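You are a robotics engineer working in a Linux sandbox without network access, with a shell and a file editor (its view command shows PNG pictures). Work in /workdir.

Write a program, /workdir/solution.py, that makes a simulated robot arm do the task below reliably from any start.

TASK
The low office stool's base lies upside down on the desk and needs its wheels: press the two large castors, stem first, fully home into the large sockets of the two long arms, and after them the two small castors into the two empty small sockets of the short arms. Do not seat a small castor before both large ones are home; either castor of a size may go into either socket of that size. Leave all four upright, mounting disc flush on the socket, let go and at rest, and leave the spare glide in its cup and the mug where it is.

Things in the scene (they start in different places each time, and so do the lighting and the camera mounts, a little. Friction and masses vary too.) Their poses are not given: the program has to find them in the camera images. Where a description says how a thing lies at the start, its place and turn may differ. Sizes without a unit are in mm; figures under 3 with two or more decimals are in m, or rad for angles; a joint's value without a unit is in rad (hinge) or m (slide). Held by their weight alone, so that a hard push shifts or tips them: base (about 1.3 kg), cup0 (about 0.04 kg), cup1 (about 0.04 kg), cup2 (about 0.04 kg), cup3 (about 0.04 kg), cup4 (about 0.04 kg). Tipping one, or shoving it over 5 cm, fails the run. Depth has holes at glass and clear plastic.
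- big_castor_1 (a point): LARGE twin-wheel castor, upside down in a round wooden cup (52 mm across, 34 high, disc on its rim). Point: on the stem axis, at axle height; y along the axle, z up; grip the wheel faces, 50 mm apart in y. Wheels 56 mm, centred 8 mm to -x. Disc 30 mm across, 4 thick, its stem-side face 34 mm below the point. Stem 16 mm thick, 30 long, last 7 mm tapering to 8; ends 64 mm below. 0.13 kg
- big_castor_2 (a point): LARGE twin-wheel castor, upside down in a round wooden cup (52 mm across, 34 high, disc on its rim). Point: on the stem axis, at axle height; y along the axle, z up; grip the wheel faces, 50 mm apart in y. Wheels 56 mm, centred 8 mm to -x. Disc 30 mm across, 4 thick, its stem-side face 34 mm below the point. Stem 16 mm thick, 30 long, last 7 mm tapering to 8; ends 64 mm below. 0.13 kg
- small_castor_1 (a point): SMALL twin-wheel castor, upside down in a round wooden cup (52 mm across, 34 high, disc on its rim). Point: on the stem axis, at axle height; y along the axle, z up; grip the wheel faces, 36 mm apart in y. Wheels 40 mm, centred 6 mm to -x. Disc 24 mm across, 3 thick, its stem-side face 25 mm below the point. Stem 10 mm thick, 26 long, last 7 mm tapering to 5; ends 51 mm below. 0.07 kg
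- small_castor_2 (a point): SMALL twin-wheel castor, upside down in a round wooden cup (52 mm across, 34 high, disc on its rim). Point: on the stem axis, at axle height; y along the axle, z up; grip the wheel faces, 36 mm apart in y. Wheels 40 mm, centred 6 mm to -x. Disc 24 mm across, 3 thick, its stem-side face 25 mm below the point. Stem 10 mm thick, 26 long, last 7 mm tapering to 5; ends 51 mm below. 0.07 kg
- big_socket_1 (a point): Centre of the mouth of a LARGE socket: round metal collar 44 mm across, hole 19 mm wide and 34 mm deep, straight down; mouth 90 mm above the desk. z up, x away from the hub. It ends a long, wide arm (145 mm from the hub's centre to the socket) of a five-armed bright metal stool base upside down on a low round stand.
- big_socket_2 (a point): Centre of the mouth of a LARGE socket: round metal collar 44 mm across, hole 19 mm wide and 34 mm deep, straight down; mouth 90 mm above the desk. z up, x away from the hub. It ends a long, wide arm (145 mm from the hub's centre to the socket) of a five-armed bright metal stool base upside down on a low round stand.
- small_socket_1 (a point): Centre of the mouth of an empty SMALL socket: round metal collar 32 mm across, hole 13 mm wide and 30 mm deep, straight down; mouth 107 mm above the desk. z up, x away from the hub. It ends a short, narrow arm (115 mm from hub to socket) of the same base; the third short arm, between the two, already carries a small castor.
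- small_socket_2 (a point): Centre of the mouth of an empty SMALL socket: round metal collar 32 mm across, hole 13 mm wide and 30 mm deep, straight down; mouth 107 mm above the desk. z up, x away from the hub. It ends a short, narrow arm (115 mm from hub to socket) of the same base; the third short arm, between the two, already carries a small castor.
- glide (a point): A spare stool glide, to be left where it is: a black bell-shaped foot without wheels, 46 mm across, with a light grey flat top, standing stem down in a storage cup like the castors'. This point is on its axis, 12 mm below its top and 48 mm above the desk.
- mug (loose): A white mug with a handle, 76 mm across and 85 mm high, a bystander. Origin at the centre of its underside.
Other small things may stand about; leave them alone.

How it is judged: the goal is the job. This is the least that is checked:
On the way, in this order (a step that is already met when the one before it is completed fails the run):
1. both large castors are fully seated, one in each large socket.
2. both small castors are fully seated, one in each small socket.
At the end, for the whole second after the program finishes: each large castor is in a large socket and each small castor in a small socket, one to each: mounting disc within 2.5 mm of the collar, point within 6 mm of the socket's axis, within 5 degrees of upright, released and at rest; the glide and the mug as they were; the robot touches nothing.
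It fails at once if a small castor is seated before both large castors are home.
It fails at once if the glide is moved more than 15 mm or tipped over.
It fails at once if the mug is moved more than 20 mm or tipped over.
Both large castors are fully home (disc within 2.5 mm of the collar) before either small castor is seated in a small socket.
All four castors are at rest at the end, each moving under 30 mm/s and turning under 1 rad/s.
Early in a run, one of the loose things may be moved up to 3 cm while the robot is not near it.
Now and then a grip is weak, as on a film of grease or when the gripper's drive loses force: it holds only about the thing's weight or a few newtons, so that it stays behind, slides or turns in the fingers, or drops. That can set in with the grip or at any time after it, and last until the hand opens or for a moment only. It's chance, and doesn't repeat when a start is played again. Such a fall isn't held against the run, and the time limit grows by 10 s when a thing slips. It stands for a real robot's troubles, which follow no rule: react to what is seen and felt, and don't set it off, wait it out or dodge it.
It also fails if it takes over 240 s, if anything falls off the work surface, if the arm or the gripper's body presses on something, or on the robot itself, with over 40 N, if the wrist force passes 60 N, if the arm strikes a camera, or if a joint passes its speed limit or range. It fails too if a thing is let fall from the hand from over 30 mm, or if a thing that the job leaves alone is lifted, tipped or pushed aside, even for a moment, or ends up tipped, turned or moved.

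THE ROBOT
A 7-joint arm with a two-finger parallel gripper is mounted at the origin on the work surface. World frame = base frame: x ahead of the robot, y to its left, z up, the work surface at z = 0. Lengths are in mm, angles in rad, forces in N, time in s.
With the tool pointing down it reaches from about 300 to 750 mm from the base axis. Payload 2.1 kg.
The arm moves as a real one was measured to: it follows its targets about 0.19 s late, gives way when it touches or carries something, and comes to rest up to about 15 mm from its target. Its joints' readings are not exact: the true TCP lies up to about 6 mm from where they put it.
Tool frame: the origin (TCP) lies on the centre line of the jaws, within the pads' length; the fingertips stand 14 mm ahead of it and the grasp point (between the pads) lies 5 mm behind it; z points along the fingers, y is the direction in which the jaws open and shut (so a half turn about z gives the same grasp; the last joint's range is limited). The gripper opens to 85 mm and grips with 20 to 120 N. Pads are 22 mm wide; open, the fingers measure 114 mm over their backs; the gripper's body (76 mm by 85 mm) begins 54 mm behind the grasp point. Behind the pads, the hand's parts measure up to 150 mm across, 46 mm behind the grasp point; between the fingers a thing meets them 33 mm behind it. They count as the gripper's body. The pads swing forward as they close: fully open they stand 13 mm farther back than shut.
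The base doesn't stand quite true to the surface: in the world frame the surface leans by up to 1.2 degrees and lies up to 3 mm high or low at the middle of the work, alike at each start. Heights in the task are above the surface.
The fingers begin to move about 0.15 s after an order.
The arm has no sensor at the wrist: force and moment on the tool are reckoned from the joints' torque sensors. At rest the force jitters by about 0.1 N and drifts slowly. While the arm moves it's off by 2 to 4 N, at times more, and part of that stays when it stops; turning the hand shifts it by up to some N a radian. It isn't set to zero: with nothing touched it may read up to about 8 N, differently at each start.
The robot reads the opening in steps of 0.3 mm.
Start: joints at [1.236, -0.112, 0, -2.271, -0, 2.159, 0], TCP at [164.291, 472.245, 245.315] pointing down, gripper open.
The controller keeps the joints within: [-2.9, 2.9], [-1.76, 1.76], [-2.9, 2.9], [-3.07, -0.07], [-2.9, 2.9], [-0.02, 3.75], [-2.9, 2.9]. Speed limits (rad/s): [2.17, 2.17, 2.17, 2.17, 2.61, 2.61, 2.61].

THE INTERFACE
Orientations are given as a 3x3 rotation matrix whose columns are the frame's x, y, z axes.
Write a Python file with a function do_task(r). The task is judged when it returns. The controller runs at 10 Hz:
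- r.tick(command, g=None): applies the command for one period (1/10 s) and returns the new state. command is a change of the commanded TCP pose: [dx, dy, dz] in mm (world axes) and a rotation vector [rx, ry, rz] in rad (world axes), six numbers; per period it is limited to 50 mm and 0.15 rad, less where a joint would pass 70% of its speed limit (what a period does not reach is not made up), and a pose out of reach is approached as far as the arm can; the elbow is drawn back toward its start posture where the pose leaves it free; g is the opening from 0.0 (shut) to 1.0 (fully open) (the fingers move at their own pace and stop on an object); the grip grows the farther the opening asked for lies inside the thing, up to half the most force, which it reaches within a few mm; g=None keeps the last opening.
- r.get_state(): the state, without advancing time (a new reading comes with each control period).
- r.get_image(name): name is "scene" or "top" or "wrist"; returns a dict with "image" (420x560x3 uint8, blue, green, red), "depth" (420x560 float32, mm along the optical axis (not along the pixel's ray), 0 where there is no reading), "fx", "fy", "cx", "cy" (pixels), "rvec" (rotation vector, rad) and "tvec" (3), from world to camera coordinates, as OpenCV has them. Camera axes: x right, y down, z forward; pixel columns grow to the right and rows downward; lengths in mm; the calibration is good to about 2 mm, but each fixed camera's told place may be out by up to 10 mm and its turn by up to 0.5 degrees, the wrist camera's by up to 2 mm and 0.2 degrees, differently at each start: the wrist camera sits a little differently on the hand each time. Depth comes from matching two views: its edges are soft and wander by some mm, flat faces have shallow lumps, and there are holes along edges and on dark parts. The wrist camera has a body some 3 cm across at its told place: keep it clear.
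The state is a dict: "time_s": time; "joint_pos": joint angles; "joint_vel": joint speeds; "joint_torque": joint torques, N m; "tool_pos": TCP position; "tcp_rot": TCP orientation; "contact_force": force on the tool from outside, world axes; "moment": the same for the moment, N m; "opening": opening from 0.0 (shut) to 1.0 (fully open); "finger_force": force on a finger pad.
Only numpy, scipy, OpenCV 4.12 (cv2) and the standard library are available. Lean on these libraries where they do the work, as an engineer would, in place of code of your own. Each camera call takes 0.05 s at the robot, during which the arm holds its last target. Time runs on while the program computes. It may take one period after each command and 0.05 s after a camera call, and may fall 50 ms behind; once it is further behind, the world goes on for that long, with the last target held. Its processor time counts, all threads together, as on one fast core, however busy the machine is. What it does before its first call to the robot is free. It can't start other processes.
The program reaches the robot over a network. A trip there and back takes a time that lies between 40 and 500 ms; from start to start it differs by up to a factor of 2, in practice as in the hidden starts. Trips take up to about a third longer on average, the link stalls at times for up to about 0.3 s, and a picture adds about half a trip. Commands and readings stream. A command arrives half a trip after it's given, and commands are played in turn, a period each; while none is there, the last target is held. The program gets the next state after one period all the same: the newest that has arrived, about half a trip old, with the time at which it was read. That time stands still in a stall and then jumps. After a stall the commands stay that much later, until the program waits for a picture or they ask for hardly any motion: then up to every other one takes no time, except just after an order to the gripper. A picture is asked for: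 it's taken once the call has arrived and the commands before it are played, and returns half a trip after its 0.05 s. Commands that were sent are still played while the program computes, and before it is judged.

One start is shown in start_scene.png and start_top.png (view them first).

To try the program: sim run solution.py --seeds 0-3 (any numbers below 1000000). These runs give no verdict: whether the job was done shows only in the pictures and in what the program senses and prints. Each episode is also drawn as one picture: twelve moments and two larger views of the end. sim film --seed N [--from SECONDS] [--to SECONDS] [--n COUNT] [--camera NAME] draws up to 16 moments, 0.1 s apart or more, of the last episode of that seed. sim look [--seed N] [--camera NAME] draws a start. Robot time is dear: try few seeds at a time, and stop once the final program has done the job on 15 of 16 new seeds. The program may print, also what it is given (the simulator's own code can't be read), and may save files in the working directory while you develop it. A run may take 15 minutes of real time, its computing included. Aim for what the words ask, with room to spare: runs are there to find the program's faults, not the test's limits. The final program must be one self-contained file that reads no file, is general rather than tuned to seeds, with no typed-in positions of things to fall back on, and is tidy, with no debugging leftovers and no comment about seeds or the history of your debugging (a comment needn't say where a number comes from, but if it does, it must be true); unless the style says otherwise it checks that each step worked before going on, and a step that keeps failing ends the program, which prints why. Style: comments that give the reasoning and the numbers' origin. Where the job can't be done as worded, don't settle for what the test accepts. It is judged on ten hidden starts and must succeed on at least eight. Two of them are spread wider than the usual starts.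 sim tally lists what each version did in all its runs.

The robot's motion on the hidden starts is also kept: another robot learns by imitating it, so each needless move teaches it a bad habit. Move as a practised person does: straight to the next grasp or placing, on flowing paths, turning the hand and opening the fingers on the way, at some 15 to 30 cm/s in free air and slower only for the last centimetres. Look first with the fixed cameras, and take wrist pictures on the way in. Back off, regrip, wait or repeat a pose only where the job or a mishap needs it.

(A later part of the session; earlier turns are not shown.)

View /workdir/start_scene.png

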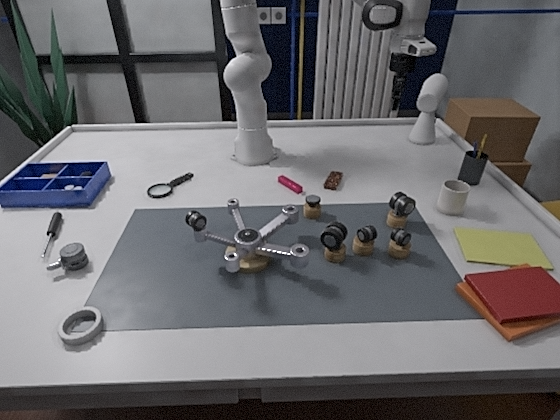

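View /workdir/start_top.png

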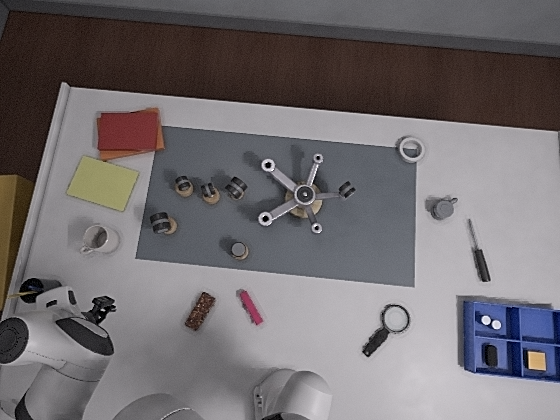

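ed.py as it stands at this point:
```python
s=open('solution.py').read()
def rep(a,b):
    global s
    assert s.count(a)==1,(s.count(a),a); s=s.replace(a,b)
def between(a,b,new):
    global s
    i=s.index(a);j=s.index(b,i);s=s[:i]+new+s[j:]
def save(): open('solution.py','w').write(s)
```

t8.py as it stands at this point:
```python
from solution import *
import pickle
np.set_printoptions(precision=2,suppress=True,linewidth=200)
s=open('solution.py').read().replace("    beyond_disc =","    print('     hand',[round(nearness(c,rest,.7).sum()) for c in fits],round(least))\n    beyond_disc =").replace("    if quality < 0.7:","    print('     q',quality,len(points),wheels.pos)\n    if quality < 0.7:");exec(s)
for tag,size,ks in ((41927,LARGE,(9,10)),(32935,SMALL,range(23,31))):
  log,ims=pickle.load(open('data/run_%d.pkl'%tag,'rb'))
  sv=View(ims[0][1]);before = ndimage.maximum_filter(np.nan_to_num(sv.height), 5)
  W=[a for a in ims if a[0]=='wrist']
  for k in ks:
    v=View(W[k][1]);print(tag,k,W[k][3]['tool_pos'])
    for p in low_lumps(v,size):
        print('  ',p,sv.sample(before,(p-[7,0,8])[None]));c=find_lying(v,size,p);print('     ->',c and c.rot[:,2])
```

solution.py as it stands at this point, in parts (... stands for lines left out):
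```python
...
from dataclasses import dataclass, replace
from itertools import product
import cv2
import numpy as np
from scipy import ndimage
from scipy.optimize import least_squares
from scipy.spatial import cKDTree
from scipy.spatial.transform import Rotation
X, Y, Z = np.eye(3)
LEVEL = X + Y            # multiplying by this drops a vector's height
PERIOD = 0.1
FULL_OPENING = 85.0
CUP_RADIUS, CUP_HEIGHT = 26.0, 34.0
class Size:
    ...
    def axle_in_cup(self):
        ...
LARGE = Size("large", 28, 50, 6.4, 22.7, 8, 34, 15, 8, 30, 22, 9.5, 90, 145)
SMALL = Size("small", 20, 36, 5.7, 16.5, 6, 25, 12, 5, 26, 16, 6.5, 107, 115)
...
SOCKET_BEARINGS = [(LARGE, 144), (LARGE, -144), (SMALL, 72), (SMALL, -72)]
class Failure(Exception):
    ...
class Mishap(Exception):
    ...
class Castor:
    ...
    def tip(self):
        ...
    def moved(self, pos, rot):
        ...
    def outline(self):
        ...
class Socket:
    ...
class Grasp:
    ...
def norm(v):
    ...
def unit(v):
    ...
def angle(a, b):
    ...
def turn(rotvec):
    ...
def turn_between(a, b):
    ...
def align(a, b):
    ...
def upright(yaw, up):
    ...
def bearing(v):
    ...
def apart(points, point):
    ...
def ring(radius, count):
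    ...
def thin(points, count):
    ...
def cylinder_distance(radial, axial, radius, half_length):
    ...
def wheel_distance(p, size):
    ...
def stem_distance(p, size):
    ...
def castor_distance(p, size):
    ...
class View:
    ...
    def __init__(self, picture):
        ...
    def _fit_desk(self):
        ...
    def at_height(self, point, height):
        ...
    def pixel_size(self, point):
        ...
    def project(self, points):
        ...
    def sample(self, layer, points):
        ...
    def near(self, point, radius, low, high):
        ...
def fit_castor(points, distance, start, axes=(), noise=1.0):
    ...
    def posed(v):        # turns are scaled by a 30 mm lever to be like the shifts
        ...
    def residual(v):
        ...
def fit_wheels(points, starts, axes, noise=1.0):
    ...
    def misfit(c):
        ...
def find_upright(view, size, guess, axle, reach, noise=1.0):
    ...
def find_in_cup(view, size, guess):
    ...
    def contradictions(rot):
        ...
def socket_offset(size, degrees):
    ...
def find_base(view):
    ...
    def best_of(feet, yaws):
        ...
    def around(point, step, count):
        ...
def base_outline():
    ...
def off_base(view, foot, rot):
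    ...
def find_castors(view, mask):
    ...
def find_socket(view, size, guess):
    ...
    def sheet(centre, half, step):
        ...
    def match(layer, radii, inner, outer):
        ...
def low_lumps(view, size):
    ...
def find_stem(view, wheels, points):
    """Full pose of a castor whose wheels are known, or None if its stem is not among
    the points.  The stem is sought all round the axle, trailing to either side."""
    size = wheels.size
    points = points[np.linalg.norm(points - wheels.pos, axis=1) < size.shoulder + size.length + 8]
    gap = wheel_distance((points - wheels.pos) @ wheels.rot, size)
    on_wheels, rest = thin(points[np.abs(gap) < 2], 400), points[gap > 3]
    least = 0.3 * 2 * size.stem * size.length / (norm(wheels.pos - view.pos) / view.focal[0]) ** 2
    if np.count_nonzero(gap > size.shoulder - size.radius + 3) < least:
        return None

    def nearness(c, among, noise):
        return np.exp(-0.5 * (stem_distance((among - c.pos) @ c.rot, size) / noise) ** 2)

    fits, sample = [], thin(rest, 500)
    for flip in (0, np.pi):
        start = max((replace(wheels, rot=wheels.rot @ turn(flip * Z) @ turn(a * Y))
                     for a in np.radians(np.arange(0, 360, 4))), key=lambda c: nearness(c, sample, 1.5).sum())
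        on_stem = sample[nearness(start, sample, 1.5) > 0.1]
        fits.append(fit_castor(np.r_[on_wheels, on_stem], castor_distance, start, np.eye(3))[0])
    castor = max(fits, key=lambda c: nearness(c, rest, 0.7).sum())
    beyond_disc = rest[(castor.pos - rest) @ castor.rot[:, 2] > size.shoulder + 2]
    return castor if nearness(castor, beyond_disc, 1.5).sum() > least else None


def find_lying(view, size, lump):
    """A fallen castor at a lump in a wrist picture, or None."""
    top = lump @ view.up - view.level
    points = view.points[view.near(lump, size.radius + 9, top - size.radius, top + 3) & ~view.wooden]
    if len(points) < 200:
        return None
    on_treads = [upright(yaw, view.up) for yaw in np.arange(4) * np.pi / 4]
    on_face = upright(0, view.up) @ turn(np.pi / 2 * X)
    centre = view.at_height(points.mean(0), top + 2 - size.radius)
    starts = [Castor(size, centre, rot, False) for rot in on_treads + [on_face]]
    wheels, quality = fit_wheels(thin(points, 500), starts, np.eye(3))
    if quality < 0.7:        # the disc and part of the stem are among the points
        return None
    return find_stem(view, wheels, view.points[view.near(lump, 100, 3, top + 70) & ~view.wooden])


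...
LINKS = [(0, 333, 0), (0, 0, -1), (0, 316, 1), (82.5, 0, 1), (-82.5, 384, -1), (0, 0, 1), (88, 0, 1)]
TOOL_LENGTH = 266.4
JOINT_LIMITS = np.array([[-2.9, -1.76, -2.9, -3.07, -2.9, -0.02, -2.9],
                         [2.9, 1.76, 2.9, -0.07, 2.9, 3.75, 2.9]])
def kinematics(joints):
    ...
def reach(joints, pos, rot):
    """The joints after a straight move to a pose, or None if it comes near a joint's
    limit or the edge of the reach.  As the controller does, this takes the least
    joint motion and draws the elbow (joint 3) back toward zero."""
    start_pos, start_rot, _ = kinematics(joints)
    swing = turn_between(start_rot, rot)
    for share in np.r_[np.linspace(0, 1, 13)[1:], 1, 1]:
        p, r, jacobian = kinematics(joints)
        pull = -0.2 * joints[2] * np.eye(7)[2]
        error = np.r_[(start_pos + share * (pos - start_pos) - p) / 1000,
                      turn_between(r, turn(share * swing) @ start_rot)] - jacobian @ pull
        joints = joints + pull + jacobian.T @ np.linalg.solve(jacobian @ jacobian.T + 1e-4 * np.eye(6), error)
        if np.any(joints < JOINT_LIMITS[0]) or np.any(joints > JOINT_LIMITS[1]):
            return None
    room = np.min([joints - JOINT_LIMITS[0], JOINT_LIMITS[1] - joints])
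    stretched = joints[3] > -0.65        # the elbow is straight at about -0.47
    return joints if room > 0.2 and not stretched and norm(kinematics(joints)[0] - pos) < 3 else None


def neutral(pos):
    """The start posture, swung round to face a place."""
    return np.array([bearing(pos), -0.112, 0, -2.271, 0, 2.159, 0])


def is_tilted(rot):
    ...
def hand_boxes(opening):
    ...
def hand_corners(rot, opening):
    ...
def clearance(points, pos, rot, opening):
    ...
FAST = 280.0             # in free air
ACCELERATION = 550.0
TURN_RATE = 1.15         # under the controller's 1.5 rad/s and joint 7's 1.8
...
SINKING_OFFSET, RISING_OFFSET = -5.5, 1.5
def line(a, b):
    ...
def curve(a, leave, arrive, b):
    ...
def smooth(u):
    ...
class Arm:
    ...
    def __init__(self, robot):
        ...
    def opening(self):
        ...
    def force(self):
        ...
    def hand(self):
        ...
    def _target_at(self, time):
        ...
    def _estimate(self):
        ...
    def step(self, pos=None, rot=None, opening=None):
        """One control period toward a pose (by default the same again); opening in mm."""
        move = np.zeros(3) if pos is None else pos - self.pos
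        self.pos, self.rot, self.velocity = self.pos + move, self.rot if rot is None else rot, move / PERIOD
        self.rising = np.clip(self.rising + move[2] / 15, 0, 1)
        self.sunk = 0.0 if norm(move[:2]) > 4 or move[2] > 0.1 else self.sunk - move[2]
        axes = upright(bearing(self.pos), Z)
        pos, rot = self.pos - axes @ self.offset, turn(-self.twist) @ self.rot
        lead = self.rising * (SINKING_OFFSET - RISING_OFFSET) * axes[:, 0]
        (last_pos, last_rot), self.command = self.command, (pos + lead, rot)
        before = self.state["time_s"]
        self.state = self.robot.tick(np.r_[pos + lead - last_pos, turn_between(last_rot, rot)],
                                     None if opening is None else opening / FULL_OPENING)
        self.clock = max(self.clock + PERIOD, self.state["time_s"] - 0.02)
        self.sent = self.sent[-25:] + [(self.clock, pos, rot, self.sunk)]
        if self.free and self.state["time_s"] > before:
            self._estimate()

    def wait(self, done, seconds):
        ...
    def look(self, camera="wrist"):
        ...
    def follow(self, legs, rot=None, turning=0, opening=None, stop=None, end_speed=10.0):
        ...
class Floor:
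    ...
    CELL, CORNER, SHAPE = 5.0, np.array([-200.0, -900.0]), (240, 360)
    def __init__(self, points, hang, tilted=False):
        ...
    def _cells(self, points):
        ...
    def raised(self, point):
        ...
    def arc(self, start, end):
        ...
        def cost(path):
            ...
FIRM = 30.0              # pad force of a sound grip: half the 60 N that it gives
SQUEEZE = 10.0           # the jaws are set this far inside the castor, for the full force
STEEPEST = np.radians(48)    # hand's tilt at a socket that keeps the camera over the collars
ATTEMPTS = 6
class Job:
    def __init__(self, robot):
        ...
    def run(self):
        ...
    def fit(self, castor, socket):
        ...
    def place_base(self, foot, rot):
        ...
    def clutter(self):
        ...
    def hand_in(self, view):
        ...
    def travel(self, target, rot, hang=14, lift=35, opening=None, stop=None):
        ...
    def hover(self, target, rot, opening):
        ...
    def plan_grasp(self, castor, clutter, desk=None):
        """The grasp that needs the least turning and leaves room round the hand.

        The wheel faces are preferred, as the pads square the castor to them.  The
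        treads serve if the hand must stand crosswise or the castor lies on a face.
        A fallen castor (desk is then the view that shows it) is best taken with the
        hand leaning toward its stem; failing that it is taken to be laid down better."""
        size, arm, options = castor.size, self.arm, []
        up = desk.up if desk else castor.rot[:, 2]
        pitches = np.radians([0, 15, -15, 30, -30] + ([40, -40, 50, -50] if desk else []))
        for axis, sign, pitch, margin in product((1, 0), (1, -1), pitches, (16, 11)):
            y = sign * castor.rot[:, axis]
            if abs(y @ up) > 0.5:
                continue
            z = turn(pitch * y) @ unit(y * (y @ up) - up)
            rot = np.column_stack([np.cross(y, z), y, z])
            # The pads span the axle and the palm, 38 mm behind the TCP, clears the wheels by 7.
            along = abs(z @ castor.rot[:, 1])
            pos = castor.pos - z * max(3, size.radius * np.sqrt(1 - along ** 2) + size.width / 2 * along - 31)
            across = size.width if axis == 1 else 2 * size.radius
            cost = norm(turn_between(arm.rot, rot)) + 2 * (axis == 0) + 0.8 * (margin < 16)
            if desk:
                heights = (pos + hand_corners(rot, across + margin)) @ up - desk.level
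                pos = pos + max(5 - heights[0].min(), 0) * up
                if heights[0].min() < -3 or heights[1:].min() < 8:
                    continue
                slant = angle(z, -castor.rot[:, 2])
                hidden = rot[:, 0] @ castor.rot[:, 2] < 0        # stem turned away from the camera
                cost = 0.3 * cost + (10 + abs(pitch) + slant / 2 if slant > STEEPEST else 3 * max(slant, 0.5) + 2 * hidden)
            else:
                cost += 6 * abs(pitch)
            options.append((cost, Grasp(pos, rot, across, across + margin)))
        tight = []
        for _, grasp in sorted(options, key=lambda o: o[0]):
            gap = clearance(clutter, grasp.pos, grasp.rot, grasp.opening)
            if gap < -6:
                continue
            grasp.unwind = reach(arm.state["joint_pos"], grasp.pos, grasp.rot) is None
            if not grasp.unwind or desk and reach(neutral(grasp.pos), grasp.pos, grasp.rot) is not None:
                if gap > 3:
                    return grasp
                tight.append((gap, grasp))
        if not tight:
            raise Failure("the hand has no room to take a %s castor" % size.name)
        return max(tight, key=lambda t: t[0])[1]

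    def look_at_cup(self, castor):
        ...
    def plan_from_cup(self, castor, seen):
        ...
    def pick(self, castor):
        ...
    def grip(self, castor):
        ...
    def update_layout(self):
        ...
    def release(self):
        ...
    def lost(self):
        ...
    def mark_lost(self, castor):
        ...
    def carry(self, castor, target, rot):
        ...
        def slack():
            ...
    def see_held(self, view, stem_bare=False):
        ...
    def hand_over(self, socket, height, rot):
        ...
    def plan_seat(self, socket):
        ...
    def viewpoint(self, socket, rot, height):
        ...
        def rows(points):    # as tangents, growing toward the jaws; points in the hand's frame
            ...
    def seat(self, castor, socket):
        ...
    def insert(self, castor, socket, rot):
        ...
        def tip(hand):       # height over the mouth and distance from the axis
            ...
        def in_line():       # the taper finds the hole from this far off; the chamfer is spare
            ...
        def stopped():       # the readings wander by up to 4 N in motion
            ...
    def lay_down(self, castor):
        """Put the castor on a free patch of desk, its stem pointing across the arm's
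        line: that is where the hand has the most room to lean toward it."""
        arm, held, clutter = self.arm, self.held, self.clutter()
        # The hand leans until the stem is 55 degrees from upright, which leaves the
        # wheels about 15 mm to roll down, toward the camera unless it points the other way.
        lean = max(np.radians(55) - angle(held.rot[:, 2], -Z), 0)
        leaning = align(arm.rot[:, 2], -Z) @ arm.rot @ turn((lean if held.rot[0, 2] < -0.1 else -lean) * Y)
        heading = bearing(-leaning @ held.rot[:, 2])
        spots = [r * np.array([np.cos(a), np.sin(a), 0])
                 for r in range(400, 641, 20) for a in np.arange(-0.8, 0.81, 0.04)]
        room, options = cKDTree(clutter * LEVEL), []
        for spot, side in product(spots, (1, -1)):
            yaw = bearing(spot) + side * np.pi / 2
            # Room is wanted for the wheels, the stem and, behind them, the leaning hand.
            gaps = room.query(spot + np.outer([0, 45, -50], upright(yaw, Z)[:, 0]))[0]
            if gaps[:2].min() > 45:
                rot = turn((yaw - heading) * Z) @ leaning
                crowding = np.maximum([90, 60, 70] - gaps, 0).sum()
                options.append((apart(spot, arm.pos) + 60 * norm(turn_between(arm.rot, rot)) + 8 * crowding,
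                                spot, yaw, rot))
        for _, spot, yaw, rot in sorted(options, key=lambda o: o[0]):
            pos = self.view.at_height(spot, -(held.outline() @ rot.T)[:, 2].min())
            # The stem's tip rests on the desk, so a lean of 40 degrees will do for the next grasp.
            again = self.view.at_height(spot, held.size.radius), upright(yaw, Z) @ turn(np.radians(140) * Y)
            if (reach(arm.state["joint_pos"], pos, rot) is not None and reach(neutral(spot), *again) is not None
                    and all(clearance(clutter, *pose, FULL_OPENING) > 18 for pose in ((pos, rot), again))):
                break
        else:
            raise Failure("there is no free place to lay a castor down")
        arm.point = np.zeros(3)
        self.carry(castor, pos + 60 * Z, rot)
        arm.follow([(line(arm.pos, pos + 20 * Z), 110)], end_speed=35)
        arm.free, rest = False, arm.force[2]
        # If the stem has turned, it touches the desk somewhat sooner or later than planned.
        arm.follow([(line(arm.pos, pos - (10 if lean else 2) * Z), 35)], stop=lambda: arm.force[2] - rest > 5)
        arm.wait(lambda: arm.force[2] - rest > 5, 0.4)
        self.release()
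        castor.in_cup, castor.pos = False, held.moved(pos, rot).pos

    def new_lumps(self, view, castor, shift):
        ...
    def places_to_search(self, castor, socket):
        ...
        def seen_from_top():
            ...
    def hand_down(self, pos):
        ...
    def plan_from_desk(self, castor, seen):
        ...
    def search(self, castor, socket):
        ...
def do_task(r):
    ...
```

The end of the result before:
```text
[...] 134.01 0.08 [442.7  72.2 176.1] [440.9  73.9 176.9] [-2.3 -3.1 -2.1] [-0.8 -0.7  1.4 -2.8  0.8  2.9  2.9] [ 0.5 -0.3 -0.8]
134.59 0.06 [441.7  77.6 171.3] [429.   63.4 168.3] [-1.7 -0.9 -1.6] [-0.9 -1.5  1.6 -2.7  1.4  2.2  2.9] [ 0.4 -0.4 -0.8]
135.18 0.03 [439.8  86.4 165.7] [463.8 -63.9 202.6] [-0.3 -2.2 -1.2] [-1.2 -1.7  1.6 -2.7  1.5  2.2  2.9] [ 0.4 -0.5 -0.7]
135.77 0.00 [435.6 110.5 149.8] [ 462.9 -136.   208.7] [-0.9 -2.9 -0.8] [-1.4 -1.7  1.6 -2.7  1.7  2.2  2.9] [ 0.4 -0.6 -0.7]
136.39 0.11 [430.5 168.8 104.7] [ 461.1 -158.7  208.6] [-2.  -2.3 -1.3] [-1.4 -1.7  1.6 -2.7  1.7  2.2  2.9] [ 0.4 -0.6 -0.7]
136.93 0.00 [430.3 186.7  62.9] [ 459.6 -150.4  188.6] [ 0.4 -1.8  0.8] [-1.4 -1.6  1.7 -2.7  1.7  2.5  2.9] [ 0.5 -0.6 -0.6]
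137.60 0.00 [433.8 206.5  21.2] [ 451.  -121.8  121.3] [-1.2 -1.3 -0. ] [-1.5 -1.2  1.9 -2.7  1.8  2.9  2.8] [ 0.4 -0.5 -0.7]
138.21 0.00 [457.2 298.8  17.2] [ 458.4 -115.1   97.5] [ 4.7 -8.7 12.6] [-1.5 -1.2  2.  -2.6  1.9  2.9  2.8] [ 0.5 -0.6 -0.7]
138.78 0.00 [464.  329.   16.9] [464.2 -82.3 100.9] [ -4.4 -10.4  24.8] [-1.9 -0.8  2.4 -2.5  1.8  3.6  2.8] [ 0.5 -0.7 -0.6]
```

```bash
cd /workdir && cat > t8.py <<'E'
from solution import *
import pickle
np.set_printoptions(precision=2,suppress=True,linewidth=200)
s=open('solution.py').read().replace("    return castor if nearness","    print('     hand',[round(nearness(c,rest,.7).sum()) for c in fits],nearness(castor, beyond_disc, 1.5).sum(),round(least),castor.rot[:,2])\n    return castor if nearness").replace("    if quality < 0.7:","    print('     q',quality,len(points),wheels.pos)\n    if quality < 0.7:");exec(s)
for tag,size,ks in ((32935,SMALL,(15,17)),):
  log,ims=pickle.load(open('data/run_%d.pkl'%tag,'rb'))
  W=[a for a in ims if a[0]=='wrist']
  for k in ks:
    v=View(W[k][1]);print(tag,k,W[k][3]['tool_pos'])
    for p in low_lumps(v,size):
        print('  ',p);c=find_lying(v,size,p);print('     ->',c and c.rot[:,2])
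q=[l for l in log if l['time_s']>130.9][0]['joint_pos'];print(q)
E
python t8.py
```

```text
32935 15 [436.17  73.35 196.63]
   [435.43  81.3   40.28]
     q 0.888 1520 [434.28  79.92  22.6 ]
     hand [69, 96] 66.67544524823981 91 [-0.22  0.87  0.45]
     -> None
   [504.53 -78.09  48.12]
     q 0.396 1459 [504.12 -77.2   20.67]
     -> None
32935 17 [439.58  41.28 195.57]
   [434.4   79.33  39.37]
     q 0.89 1643 [435.05  78.71  21.99]
     hand [99, 178] 127.04218267054051 88 [-0.22  0.88  0.43]
     -> [-0.22  0.88  0.43]
[-0.19 -0.21  0.28 -2.5   0.07  2.28  1.36]
```

```bash
cd /workdir && cat > e7.py <<'E'
from ed import *
rep('''    least = 0.3 * 2 * size.stem * size.length / (norm(wheels.pos - view.pos) / view.focal[0]) ** 2
''','''    # The wheels may hide much of the stem: a fifth of its pixels has to do.
    least = 0.2 * 2 * size.stem * size.length / (norm(wheels.pos - view.pos) / view.focal[0]) ** 2
''')
between('''    start_pos, start_rot, _ = kinematics(joints)''','''def neutral''','''    def room():
        return np.min([joints - JOINT_LIMITS[0], JOINT_LIMITS[1] - joints])

    start_pos, start_rot, _ = kinematics(joints)
    swing, least = turn_between(start_rot, rot), min(0.25, room() - 0.05)
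    for share in np.r_[np.linspace(0, 1, 13)[1:], 1, 1]:
        p, r, jacobian = kinematics(joints)
        pull = -0.2 * joints[2] * np.eye(7)[2]
        error = np.r_[(start_pos + share * (pos - start_pos) - p) / 1000,
                      turn_between(r, turn(share * swing) @ start_rot)] - jacobian @ pull
        joints = joints + pull + jacobian.T @ np.linalg.solve(jacobian @ jacobian.T + 1e-4 * np.eye(6), error)
        # With the elbow swung far out, the controller's motion is no longer foreseeable.
        if room() < least or abs(joints[2]) > 0.9:
            return None
    stretched = joints[3] > -0.65        # the elbow is straight at about -0.47
    return joints if room() > 0.25 and not stretched and norm(kinematics(joints)[0] - pos) < 3 else None


''')
rep('''        if self.free and self.state["time_s"] > before:''','''        # The hand lags along its path; being far off that path means it is caught or at a limit.
        if min(norm(self.hand[0] - s[1]) for s in self.sent) > 70:
            raise Failure("the arm does not follow its targets")
        if self.free and self.state["time_s"] > before:''')
rep('''            if gaps[:2].min() > 45:''','''            if gaps[:2].min() > 45 and apart(spot, castor.pos) > 60:     # not where it lay badly''')
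rep('''            # The stem's tip rests on the desk, so a lean of 40 degrees will do for the next grasp.
            again = self.view.at_height(spot, held.size.radius), upright(yaw, Z) @ turn(np.radians(140) * Y)
''','''            # The next grasp, with the hand leaning 50 degrees toward the stem.
            again = self.view.at_height(spot, held.size.radius), upright(yaw, Z) @ turn(np.radians(130) * Y)
''')
rep('''            grasp.unwind = reach(arm.state["joint_pos"], grasp.pos, grasp.rot) is None
            if not grasp.unwind or desk and reach(neutral(grasp.pos), grasp.pos, grasp.rot) is not None:
''','''            grasp.unwind = not reachable(arm.state["joint_pos"], grasp)
            if not grasp.unwind or desk and reachable(neutral(grasp.pos), grasp):
''')
rep('''        tight = []
''','''
        def reachable(joints, grasp):    # the hand turns on the way to a place above the grasp
            joints = reach(joints, grasp.pos + (150 if desk else 50) * Z, grasp.rot)
            return joints is not None and reach(joints, grasp.pos, grasp.rot) is not None

        tight = []
''')
save()
E
python e7.py; cat t4.py; python t4.py | tail -45; cat >> t8.py <<'E'
R=[l for l in log if l['time_s']>130.9][0]['tcp_rot']
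stem=np.array([.22,-.88,-.43]);y=np.array([.97,.24,0])
for s in (1,-1):
  for p in (30,40,50):
    yy=s*y; z=-Z*np.cos(np.radians(p))+unit(stem*LEVEL)*np.sin(np.radians(p)); yy=unit(yy-z*(yy@z)); rot=np.c_[np.cross(yy,z),yy,z]
    print(s,p,reach(q,np.array([434,79,175.]),rot),reach(neutral([434,79]),np.array([434,79,175.]),rot))
E
python t8.py | tail -6
```

```text
from solution import *
import pickle,re,time
np.set_printoptions(precision=0,suppress=True,linewidth=200)
tags=re.findall(r'^    (\d+)$',open('cap2.txt').read(),re.M)
D=[pickle.load(open(f'data/top/{t}.pkl','rb')) for t in tags]+[pickle.load(open(f'data/s{i}.pkl','rb'))['top'] for i in range(8)]
s0=pickle.load(open('data/s0.pkl','rb'))
class R:
    def get_state(s): return s0['s']
    def get_image(s,n): return d if n=='top' else s0['wrist']
for n,d in enumerate(D):
    t=time.time();j=Job(R());t=time.time()-t;o=[]
    for size in (LARGE,LARGE,SMALL,SMALL):
        c=min((c for c in j.waiting if c.size is size), key=lambda c: apart(c.pos, j.base[0]));j.waiting.remove(c)
        try:
            g=j.plan_grasp(c,j.clutter());o.append('r%d %s%d p%d gap%d'%(norm(c.pos[:2]),'F' if g.across==size.width else 'T',g.opening-g.across,np.degrees(angle(g.rot[:,2],-c.rot[:,2]))+.5,clearance(j.clutter(),g.pos,g.rot,g.opening)))
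        except Failure: o.append('FAIL')
        s=j.sockets[len(j.seated)];j.seated.append(Castor(size,s.pos+size.shoulder*Z,np.eye(3)))
    print(n,'%.2f'%t,o)
0 0.24 ['r680 F16 p0 gap17', 'r588 F16 p0 gap15', 'r504 F16 p0 gap15', 'r671 F16 p0 gap13']
1 0.18 ['r508 F16 p0 gap16', 'r497 F16 p0 gap19', 'r711 F16 p0 gap13', 'r677 F16 p0 gap14']
2 0.15 ['r524 F16 p0 gap16', 'r667 F16 p0 gap18', 'r491 F16 p0 gap13', 'r668 F16 p0 gap14']
3 0.22 ['r491 F16 p0 gap18', 'r625 F16 p0 gap24', 'r544 F16 p0 gap14', 'r456 F16 p0 gap14']
4 0.19 ['r413 F16 p0 gap20', 'r618 F16 p0 gap15', 'r690 F16 p0 gap13', 'r516 F16 p0 gap15']
5 0.18 ['r564 F16 p0 gap14', 'r687 F16 p0 gap14', 'r708 F16 p0 gap14', 'r545 F16 p0 gap14']
6 0.16 ['r549 F16 p0 gap14', 'r695 F16 p0 gap18', 'r706 F16 p0 gap15', 'r586 F16 p0 gap14']
7 0.20 ['r690 F16 p0 gap14', 'r698 F16 p0 gap17', 'r553 F16 p0 gap13', 'r523 F16 p0 gap16']
8 0.17 ['r679 F16 p0 gap16', 'r590 F16 p0 gap15', 'r418 F16 p0 gap12', 'r626 F16 p0 gap13']
9 0.20 ['r457 F16 p0 gap15', 'r662 F16 p0 gap15', 'r699 F16 p0 gap14', 'r570 F16 p0 gap15']
10 0.22 ['r505 F16 p0 gap18', 'r637 F16 p0 gap16', 'r486 F16 p0 gap14', 'r641 F16 p0 gap13']
11 0.17 ['r479 F16 p0 gap18', 'r506 F16 p0 gap16', 'r637 F16 p0 gap15', 'r626 F16 p0 gap16']
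12 0.17 ['r709 F16 p0 gap15', 'r469 F16 p0 gap31', 'r599 F16 p0 gap13', 'r655 F16 p0 gap16']
13 0.21 ['r594 F16 p0 gap16', 'r703 F16 p0 gap18', 'r485 F16 p0 gap16', 'r691 F16 p0 gap17']
14 0.22 ['r482 F16 p0 gap18', 'r595 F16 p0 gap15', 'r692 F16 p0 gap16', 'r494 F16 p0 gap16']
15 0.23 ['r609 F16 p0 gap16', 'r715 F16 p0 gap15', 'r708 F16 p0 gap13', 'r621 F16 p0 gap14']
16 0.27 ['r616 F16 p0 gap15', 'r463 F16 p0 gap18', 'r703 F16 p0 gap13', 'r519 F16 p0 gap14']
17 0.21 ['r606 F16 p0 gap15', 'r483 F16 p0 gap21', 'r668 F16 p0 gap6', 'r460 F16 p0 gap13']
18 0.20 ['r561 F16 p0 gap16', 'r672 F16 p0 gap14', 'r591 F16 p0 gap14', 'r555 F16 p0 gap14']
19 0.19 ['r545 F16 p0 gap20', 'r466 F16 p0 gap20', 'r434 T16 p0 gap5', 'r681 F16 p0 gap13']
20 0.21 ['r433 F16 p0 gap22', 'r695 F16 p0 gap18', 'r553 F16 p0 gap14', 'r514 F16 p0 gap13']
21 0.17 ['r702 F16 p0 gap15', 'r608 F16 p0 gap18', 'r677 T16 p0 gap7', 'r552 F16 p0 gap13']
22 0.17 ['r688 F16 p0 gap17', 'r659 F16 p0 gap17', 'r615 F16 p0 gap4', 'r485 T16 p0 gap15']
23 0.19 ['r587 F16 p0 gap19', 'r597 F16 p0 gap14', 'r658 F16 p0 gap14', 'r714 F16 p0 gap13']
24 0.20 ['r727 F16 p0 gap16', 'r615 F16 p0 gap15', 'r438 F16 p0 gap15', 'r670 F16 p0 gap12']
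25 0.19 ['r707 F16 p0 gap14', 'r635 F16 p0 gap15', 'r579 F16 p0 gap15', 'r593 F16 p0 gap15']
26 0.17 ['r619 F16 p0 gap24', 'r710 F16 p0 gap17', 'r458 F16 p0 gap15', 'r687 F16 p0 gap13']
27 0.15 ['r529 F16 p0 gap13', 'r653 F16 p0 gap12', 'r726 F16 p0 gap17', 'r616 F16 p0 gap13']
28 0.17 ['r482 F16 p0 gap16', 'r714 F16 p0 gap14', 'r632 F16 p0 gap15', 'r474 F16 p0 gap14']
29 0.20 ['r672 F16 p0 gap14', 'r695 F16 p0 gap14', 'r451 F16 p0 gap16', 'r446 F16 p0 gap15']
30 0.18 ['r587 F16 p0 gap15', 'r556 F16 p0 gap14', 'r468 F16 p0 gap13', 'r586 F16 p0 gap18']
31 0.16 ['r597 F16 p0 gap20', 'r694 F16 p0 gap16', 'r659 F16 p0 gap14', 'r440 F16 p0 gap13']
32 0.17 ['r723 F16 p0 gap12', 'r679 F16 p0 gap17', 'r558 F16 p0 gap14', 'r633 F16 p0 gap14']
33 0.17 ['r670 F16 p0 gap17', 'r440 F16 p0 gap20', 'r616 F16 p0 gap15', 'r620 F16 p0 gap14']
34 0.18 ['r666 F16 p0 gap15', 'r662 F16 p0 gap16', 'r557 F16 p0 gap15', 'r479 F16 p0 gap14']
35 0.15 ['r701 F16 p0 gap19', 'r450 F16 p0 gap25', 'r661 F16 p0 gap15', 'r628 F16 p0 gap15']
36 0.20 ['r516 F16 p0 gap16', 'r610 F16 p0 gap14', 'r492 F16 p0 gap16', 'r611 F16 p0 gap13']
37 0.18 ['r550 F11 p15 gap4', 'r628 F16 p0 gap15', 'r704 F16 p0 gap13', 'r640 F16 p0 gap14']
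38 0.19 ['r472 F16 p0 gap19', 'r623 F16 p0 gap21', 'r644 F16 p0 gap15', 'r644 F16 p0 gap14']
39 0.18 ['r652 F16 p0 gap16', 'r458 F16 p0 gap23', 'r699 F16 p0 gap13', 'r566 F16 p0 gap13']
1 30 [ 0.29 -0.1   0.12 -2.49 -0.64  2.19 -0.97] [ 0.36 -0.1   0.05 -2.49 -0.64  2.19 -0.97]
1 40 [ 0.33 -0.03  0.16 -2.45 -0.78  2.06 -0.81] [ 0.42 -0.03  0.08 -2.45 -0.78  2.06 -0.81]
1 50 [ 0.38  0.06  0.2  -2.4  -0.89  1.91 -0.68] [ 0.48  0.06  0.09 -2.4  -0.88  1.92 -0.68]
-1 30 [ 0.19 -0.1   0.22 -2.49 -0.63  2.2   2.16] [ 0.22 -0.1   0.19 -2.49 -0.63  2.2   2.16]
-1 40 [ 0.25 -0.03  0.25 -2.45 -0.78  2.06  2.33] [ 0.27 -0.03  0.22 -2.45 -0.78  2.06  2.33]
-1 50 [ 0.31  0.06  0.26 -2.4  -0.89  1.91  2.46] [ 0.33  0.06  0.25 -2.4  -0.89  1.91  2.46]
```

```bash
cd /workdir && cat > e8.py <<'E'
from ed import *
rep('''room() - 0.05)
''','''room() - 0.05)
    if norm(swing) > 2.9:    # so near a half turn, the hand might go round either way
        return None
''')
save()
E
python e8.py; python - <<'E'
s=open('rec.py').read()
s=s.replace("    finally:\n        tag","    finally:\n        q.get_image('top')\n        tag")
open('rec.py','w').write(s)
E
cat solution.py rec.py > dev.py; sim run dev.py --seeds 200-203
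```

```text
seed 200: ran (55.54 s, 0.35 s of it while the program computed)
  peaks (forces smoothed over 0.04 s; joint_speed as a share of its limit): {'wrist_N': 6.04, 'joint_speed': 0.62}
  printed:
       4.2 base moved [13.6  8.3  2.4]
       5.9 base moved [-0.8 25.9 -0.6]
       6.4 grip [-2.1  0.   3.3] 50 66 tilt 1 slant 1
       9.5 held [-1.2 -0.5  8.8] tip [-10.2  -0.5  72.6] moved 5.5
       9.5 base moved [-3.7 -9.9 -6. ]
       12.7 held [-1.2 -0.7  8.8] tip [-10.1  -0.7  72.7] moved 0.2
       12.7 insert True at30 [-0.8  0.6] at15 [-0.9  0.6] at0 [-1.1  1. ] end [ -0.9   2.1 -23.1] waits 0 lag 0.68 off [-8.7 -1.6  0.1]
     13.3 s: a large castor is home
       19.0 grip [ 2.3 -0.   1.7] 50 66 tilt 1 slant 0
       22.5 held [ 4.  -0.4  1.7] tip [12.  -0.4 65.7] moved 1.7
       22.5 base moved [1.2 4.8 0.5]
       27.6 held [ 4.  -0.6  1.7] tip [12.  -0.6 65.7] moved 0.2
       27.6 insert True at30 [-5.4  2.4] at15 [-3.7  3.9] at0 [-0.6  0.8] end [ -0.3   1.5 -16.3] waits 19 lag 0.79 off [-11.4   3.8  -4.4]
     28.2 s: a large castor is home
       33.2 grip [1.1 0.  4.5] 36 52 tilt 1 slant 2
       36.5 held [ 1.8 -0.5  4.9] tip [ 6.4 -0.5 56. ] moved 1.0
       36.5 base moved [-1.5 -5.5 -1.2]
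       39.6 held [ 1.9 -0.4  4.9] tip [ 6.5 -0.4 56.1] moved 0.2
       39.6 insert True at30 [-1.2 -3.6] at15 [-1.1 -3.4] at0 [-0.8 -2.2] end [ -0.6  -0.4 -13. ] waits 0 lag 0.68 off [-7.   2.5 -0.2]
     40.2 s: a small castor is home
       45.6 grip [2.1 0.  0.5] 36 52 tilt 1 slant 0
       49.0 held [ 3.5 -0.6  0.3] tip [ 9.6 -0.6 51.3] moved 1.6
       49.0 base moved [-2.3  5.   0.7]
       52.0 held [ 3.6 -0.7  0.3] tip [ 9.6 -0.7 51.3] moved 0.1
       52.0 insert True at30 [0.2 1. ] at15 [0.1 0.6] at0 [0.2 0.1] end [ -0.    0.6 -11.5] waits 0 lag 0.68 off [-7.4 -1.2 -0.8]
     52.6 s: a small castor is home
    tag 135359
seed 201: ran (45.59 s, 0.43 s of it while the program computed)
  peaks (forces smoothed over 0.04 s; joint_speed as a share of its limit): {'wrist_N': 6.69, 'joint_speed': 0.33}
  printed:
       3.9 base moved [ 8.1 -5.7  3.2]
       5.5 base moved [ -9.  -19.3   0.3]
       6.0 grip [-0.6  0.   3.4] 50 66 tilt 1 slant 1
       8.4 held [-1.1 -0.4  3.9] tip [-8.3 -0.4 68. ] moved 0.8
       8.4 base moved [ 2.5 -5.5 -1.9]
       11.9 held [-1.1 -0.5  3.9] tip [-8.2 -0.5 67.9] moved 0.1
       11.9 insert True at30 [-0.7  4.7] at15 [-0.8  5.5] at0 [-0.2  1.5] end [ -0.5   1.1 -27.9] waits 5 lag 0.66 off [-6.2  2.1 -0.3]
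     12.4 s: a large castor is home
       16.2 grip [ 0.7 -0.   2.3] 50 66 tilt 1 slant 1
       18.2 held [ 0.5 -0.6  2.1] tip [ 9.4 -0.6 66. ] moved 0.6
       21.1 held [ 0.5 -0.5  2.1] tip [ 9.4 -0.5 66. ] moved 0.1
       21.1 insert True at30 [-0.3  3.5] at15 [-0.5  2.2] at0 [-0.5  1. ] end [ -0.6   0.4 -26.3] waits 0 lag 0.59 off [-5.3  0.9  0. ]
     21.8 s: a large castor is home
       25.4 grip [ 2.9 -0.   0.8] 36 52 tilt 1 slant 1
       28.5 held [ 3.1 -0.5  0.9] tip [ 9.6 -0.5 51.9] moved 0.6
       28.5 base moved [-7.8 -1.7  1.3]
       31.5 held [ 3.  -0.3  1. ] tip [ 9.5 -0.3 51.9] moved 0.2
       31.5 insert True at30 [-0.4  3.4] at15 [-0.5  1.8] at0 [0.1 1.6] end [ -0.2   1.8 -21.9] waits 3 lag 0.47 off [-6.8  1.7 -0.1]
     32.0 s: a small castor is home
       36.9 grip [-0.  -0.   1.9] 36 52 tilt 1 slant 0
       39.7 held [ 0.3 -0.5  1.8] tip [-5.3 -0.5 52.8] moved 0.6
       39.7 base moved [ 5.   4.2 -1. ]
       42.5 held [ 0.5 -0.8  1.7] tip [-5.1 -0.8 52.8] moved 0.4
       42.5 insert True at30 [-1.5 -1. ] at15 [-0.8 -2.8] at0 [-0.2 -3.2] end [ -0.8  -1.9 -21.8] waits 0 lag 0.51 off [-6.   3.9 -0. ]
     43.0 s: a small castor is home
    tag 107777
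seed 202: ran (48.32 s, 0.38 s of it while the program computed)
  peaks (forces smoothed over 0.04 s; joint_speed as a share of its limit): {'wrist_N': 8.97, 'joint_speed': 0.56}
  printed:
       3.9 base moved [ 0.3  3.5 -8.9]
       5.5 base moved [-16.6  14.1  -0.2]
       6.0 grip [-0.8 -0.   2.9] 50 66 tilt 1 slant 1
       8.4 held [-0.1  0.   2.8] tip [ 6.8  0.  66.9] moved 0.7
       8.4 base moved [ 2.  -4.5 -1.1]
       11.9 held [-0.   0.   2.7] tip [ 6.9  0.  66.9] moved 0.1
       11.9 insert True at30 [-6.   3.9] at15 [-2.5  4.5] at0 [-1.4  1.9] end [  0.4   1.4 -27. ] waits 6 lag 0.50 off [-9.9  2.8 -0.3]
     12.4 s: a large castor is home
       17.5 grip [ 0.5 -0.   3.1] 50 66 tilt 1 slant 1
       20.0 held [-0.3 -0.4  2.6] tip [-7.3 -0.4 66.7] moved 1.1
       20.0 base moved [ 7.8  0.5 -0.2]
       22.9 held [-0.2 -0.2  2.6] tip [-7.2 -0.2 66.7] moved 0.2
       22.9 insert True at30 [2.9 1.1] at15 [ 1.6 -0.2] at0 [ 0.5 -0.5] end [ -0.9  -0.1 -27.1] waits 0 lag 0.51 off [-6.7  3.5  0.7]
     23.4 s: a large castor is home
       27.3 grip [ 0.1 -0.   2.3] 36 52 tilt 1 slant 1
       30.4 held [-1.3 -0.4  2. ] tip [-6.5 -0.4 53. ] moved 1.5
       30.4 base moved [-7.8 -5.5  0.5]
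       33.8 held [-1.4 -0.1  1.9] tip [-6.6 -0.1 53. ] moved 0.3
       33.8 insert True at30 [0.1 5. ] at15 [0.1 5. ] at0 [0.3 0.6] end [ -0.2   0.3 -23.6] waits 6 lag 0.50 off [-6.3  3.2  0.8]
     34.3 s: a small castor is home
       39.2 grip [ 0.1 -0.   1.6] 36 52 tilt 1 slant 1
       42.2 held [-0.3 -0.1  1.5] tip [-5.7 -0.1 52.6] moved 0.4
       42.2 base moved [3.2 9.8 0. ]
       45.2 held [-0.1  0.1  4.3] tip [-5.6  0.1 55.4] moved 2.8
       45.2 insert True at30 [-1.  -3.4] at15 [-0.9 -1.9] at0 [ 0.  -0.3] end [ -0.3  -0.4 -22.6] waits 3 lag 0.49 off [-6.   0.4  0.5]
     45.8 s: a small castor is home
    tag 91518
seed 203: ran (49.69 s, 0.38 s of it while the program computed)
  peaks (forces smoothed over 0.04 s; joint_speed as a share of its limit): {'wrist_N': 6.03, 'joint_speed': 0.48}
  printed:
       4.1 base moved [  4.8 -14.8   5.7]
       5.7 base moved [22.   1.4 -0.3]
       6.1 grip [-2.7 -0.   2.1] 50 66 tilt 1 slant 1
       8.9 held [-2.  -1.5  2.3] tip [-11.4  -1.5  66.1] moved 1.6
       8.9 base moved [-4.7 -6.5 -0.8]
       12.3 held [-2.  -1.5  2.3] tip [-11.4  -1.5  66.1] moved 0.0
       12.3 insert True at30 [-1.4  4.4] at15 [-0.8  3.6] at0 [0.1 0.5] end [ -1.2   1.7 -26.6] waits 4 lag 0.47 off [-8.9  4.  -0.9]
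     12.8 s: a large castor is home
       17.7 grip [ 1.6 -0.   3.4] 50 66 tilt 1 slant 1
       20.8 held [ 2.9 -1.3  3.3] tip [ 9.3 -1.3 67.5] moved 1.8
       20.8 base moved [ 4.  -1.3 -0.7]
       24.6 held [ 3.  -1.5  3.3] tip [ 9.4 -1.5 67.5] moved 0.2
       24.6 insert True at30 [-7.   5.7] at15 [-3.7  5.5] at0 [-3.1  1.5] end [ -0.8   1.5 -28.1] waits 7 lag 0.62 off [-9.2  2.7  0.1]
     25.1 s: a large castor is home
       29.5 grip [0.5 0.  1.5] 36 52 tilt 1 slant 1
       32.6 held [ 1.7 -1.5  1.2] tip [ 6.4 -1.5 52.3] moved 1.9
       32.6 base moved [-1.5  5.  -1.2]
       35.3 held [ 1.6 -1.5  1.3] tip [ 6.3 -1.5 52.4] moved 0.1
       35.3 insert True at30 [-1.5 -0. ] at15 [-1.2 -0.3] at0 [-0.5 -0.3] end [ -1.    0.2 -22.5] waits 0 lag 0.47 off [-7.7 -0.   0.1]
     35.8 s: a small castor is home
       40.7 grip [ 1.  -0.   3.8] 36 52 tilt 1 slant 1
       43.3 held [ 1.3 -1.4  3.7] tip [ 8.  -1.4 54.6] moved 1.5
       43.3 base moved [ 5.3 -0.3 -0.8]
       46.6 held [ 1.3 -1.3  3.6] tip [ 7.9 -1.3 54.6] moved 0.1
       46.6 insert True at30 [2.5 3.8] at15 [2.1 2.5] at0 [0.6 1.9] end [ -0.2   1.9 -19.1] waits 4 lag 0.60 off [-6.8  0.1  1.1]
     47.1 s: a small castor is home
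    tag 95768
seed 200 drawn, picture: /workdir/pics/film_72_200.png
seed 201 drawn, picture: /workdir/pics/film_72_201.png
seed 202 drawn, picture: /workdir/pics/film_72_202.png
seed 203 drawn, picture: /workdir/pics/film_72_203.png
4 run
```

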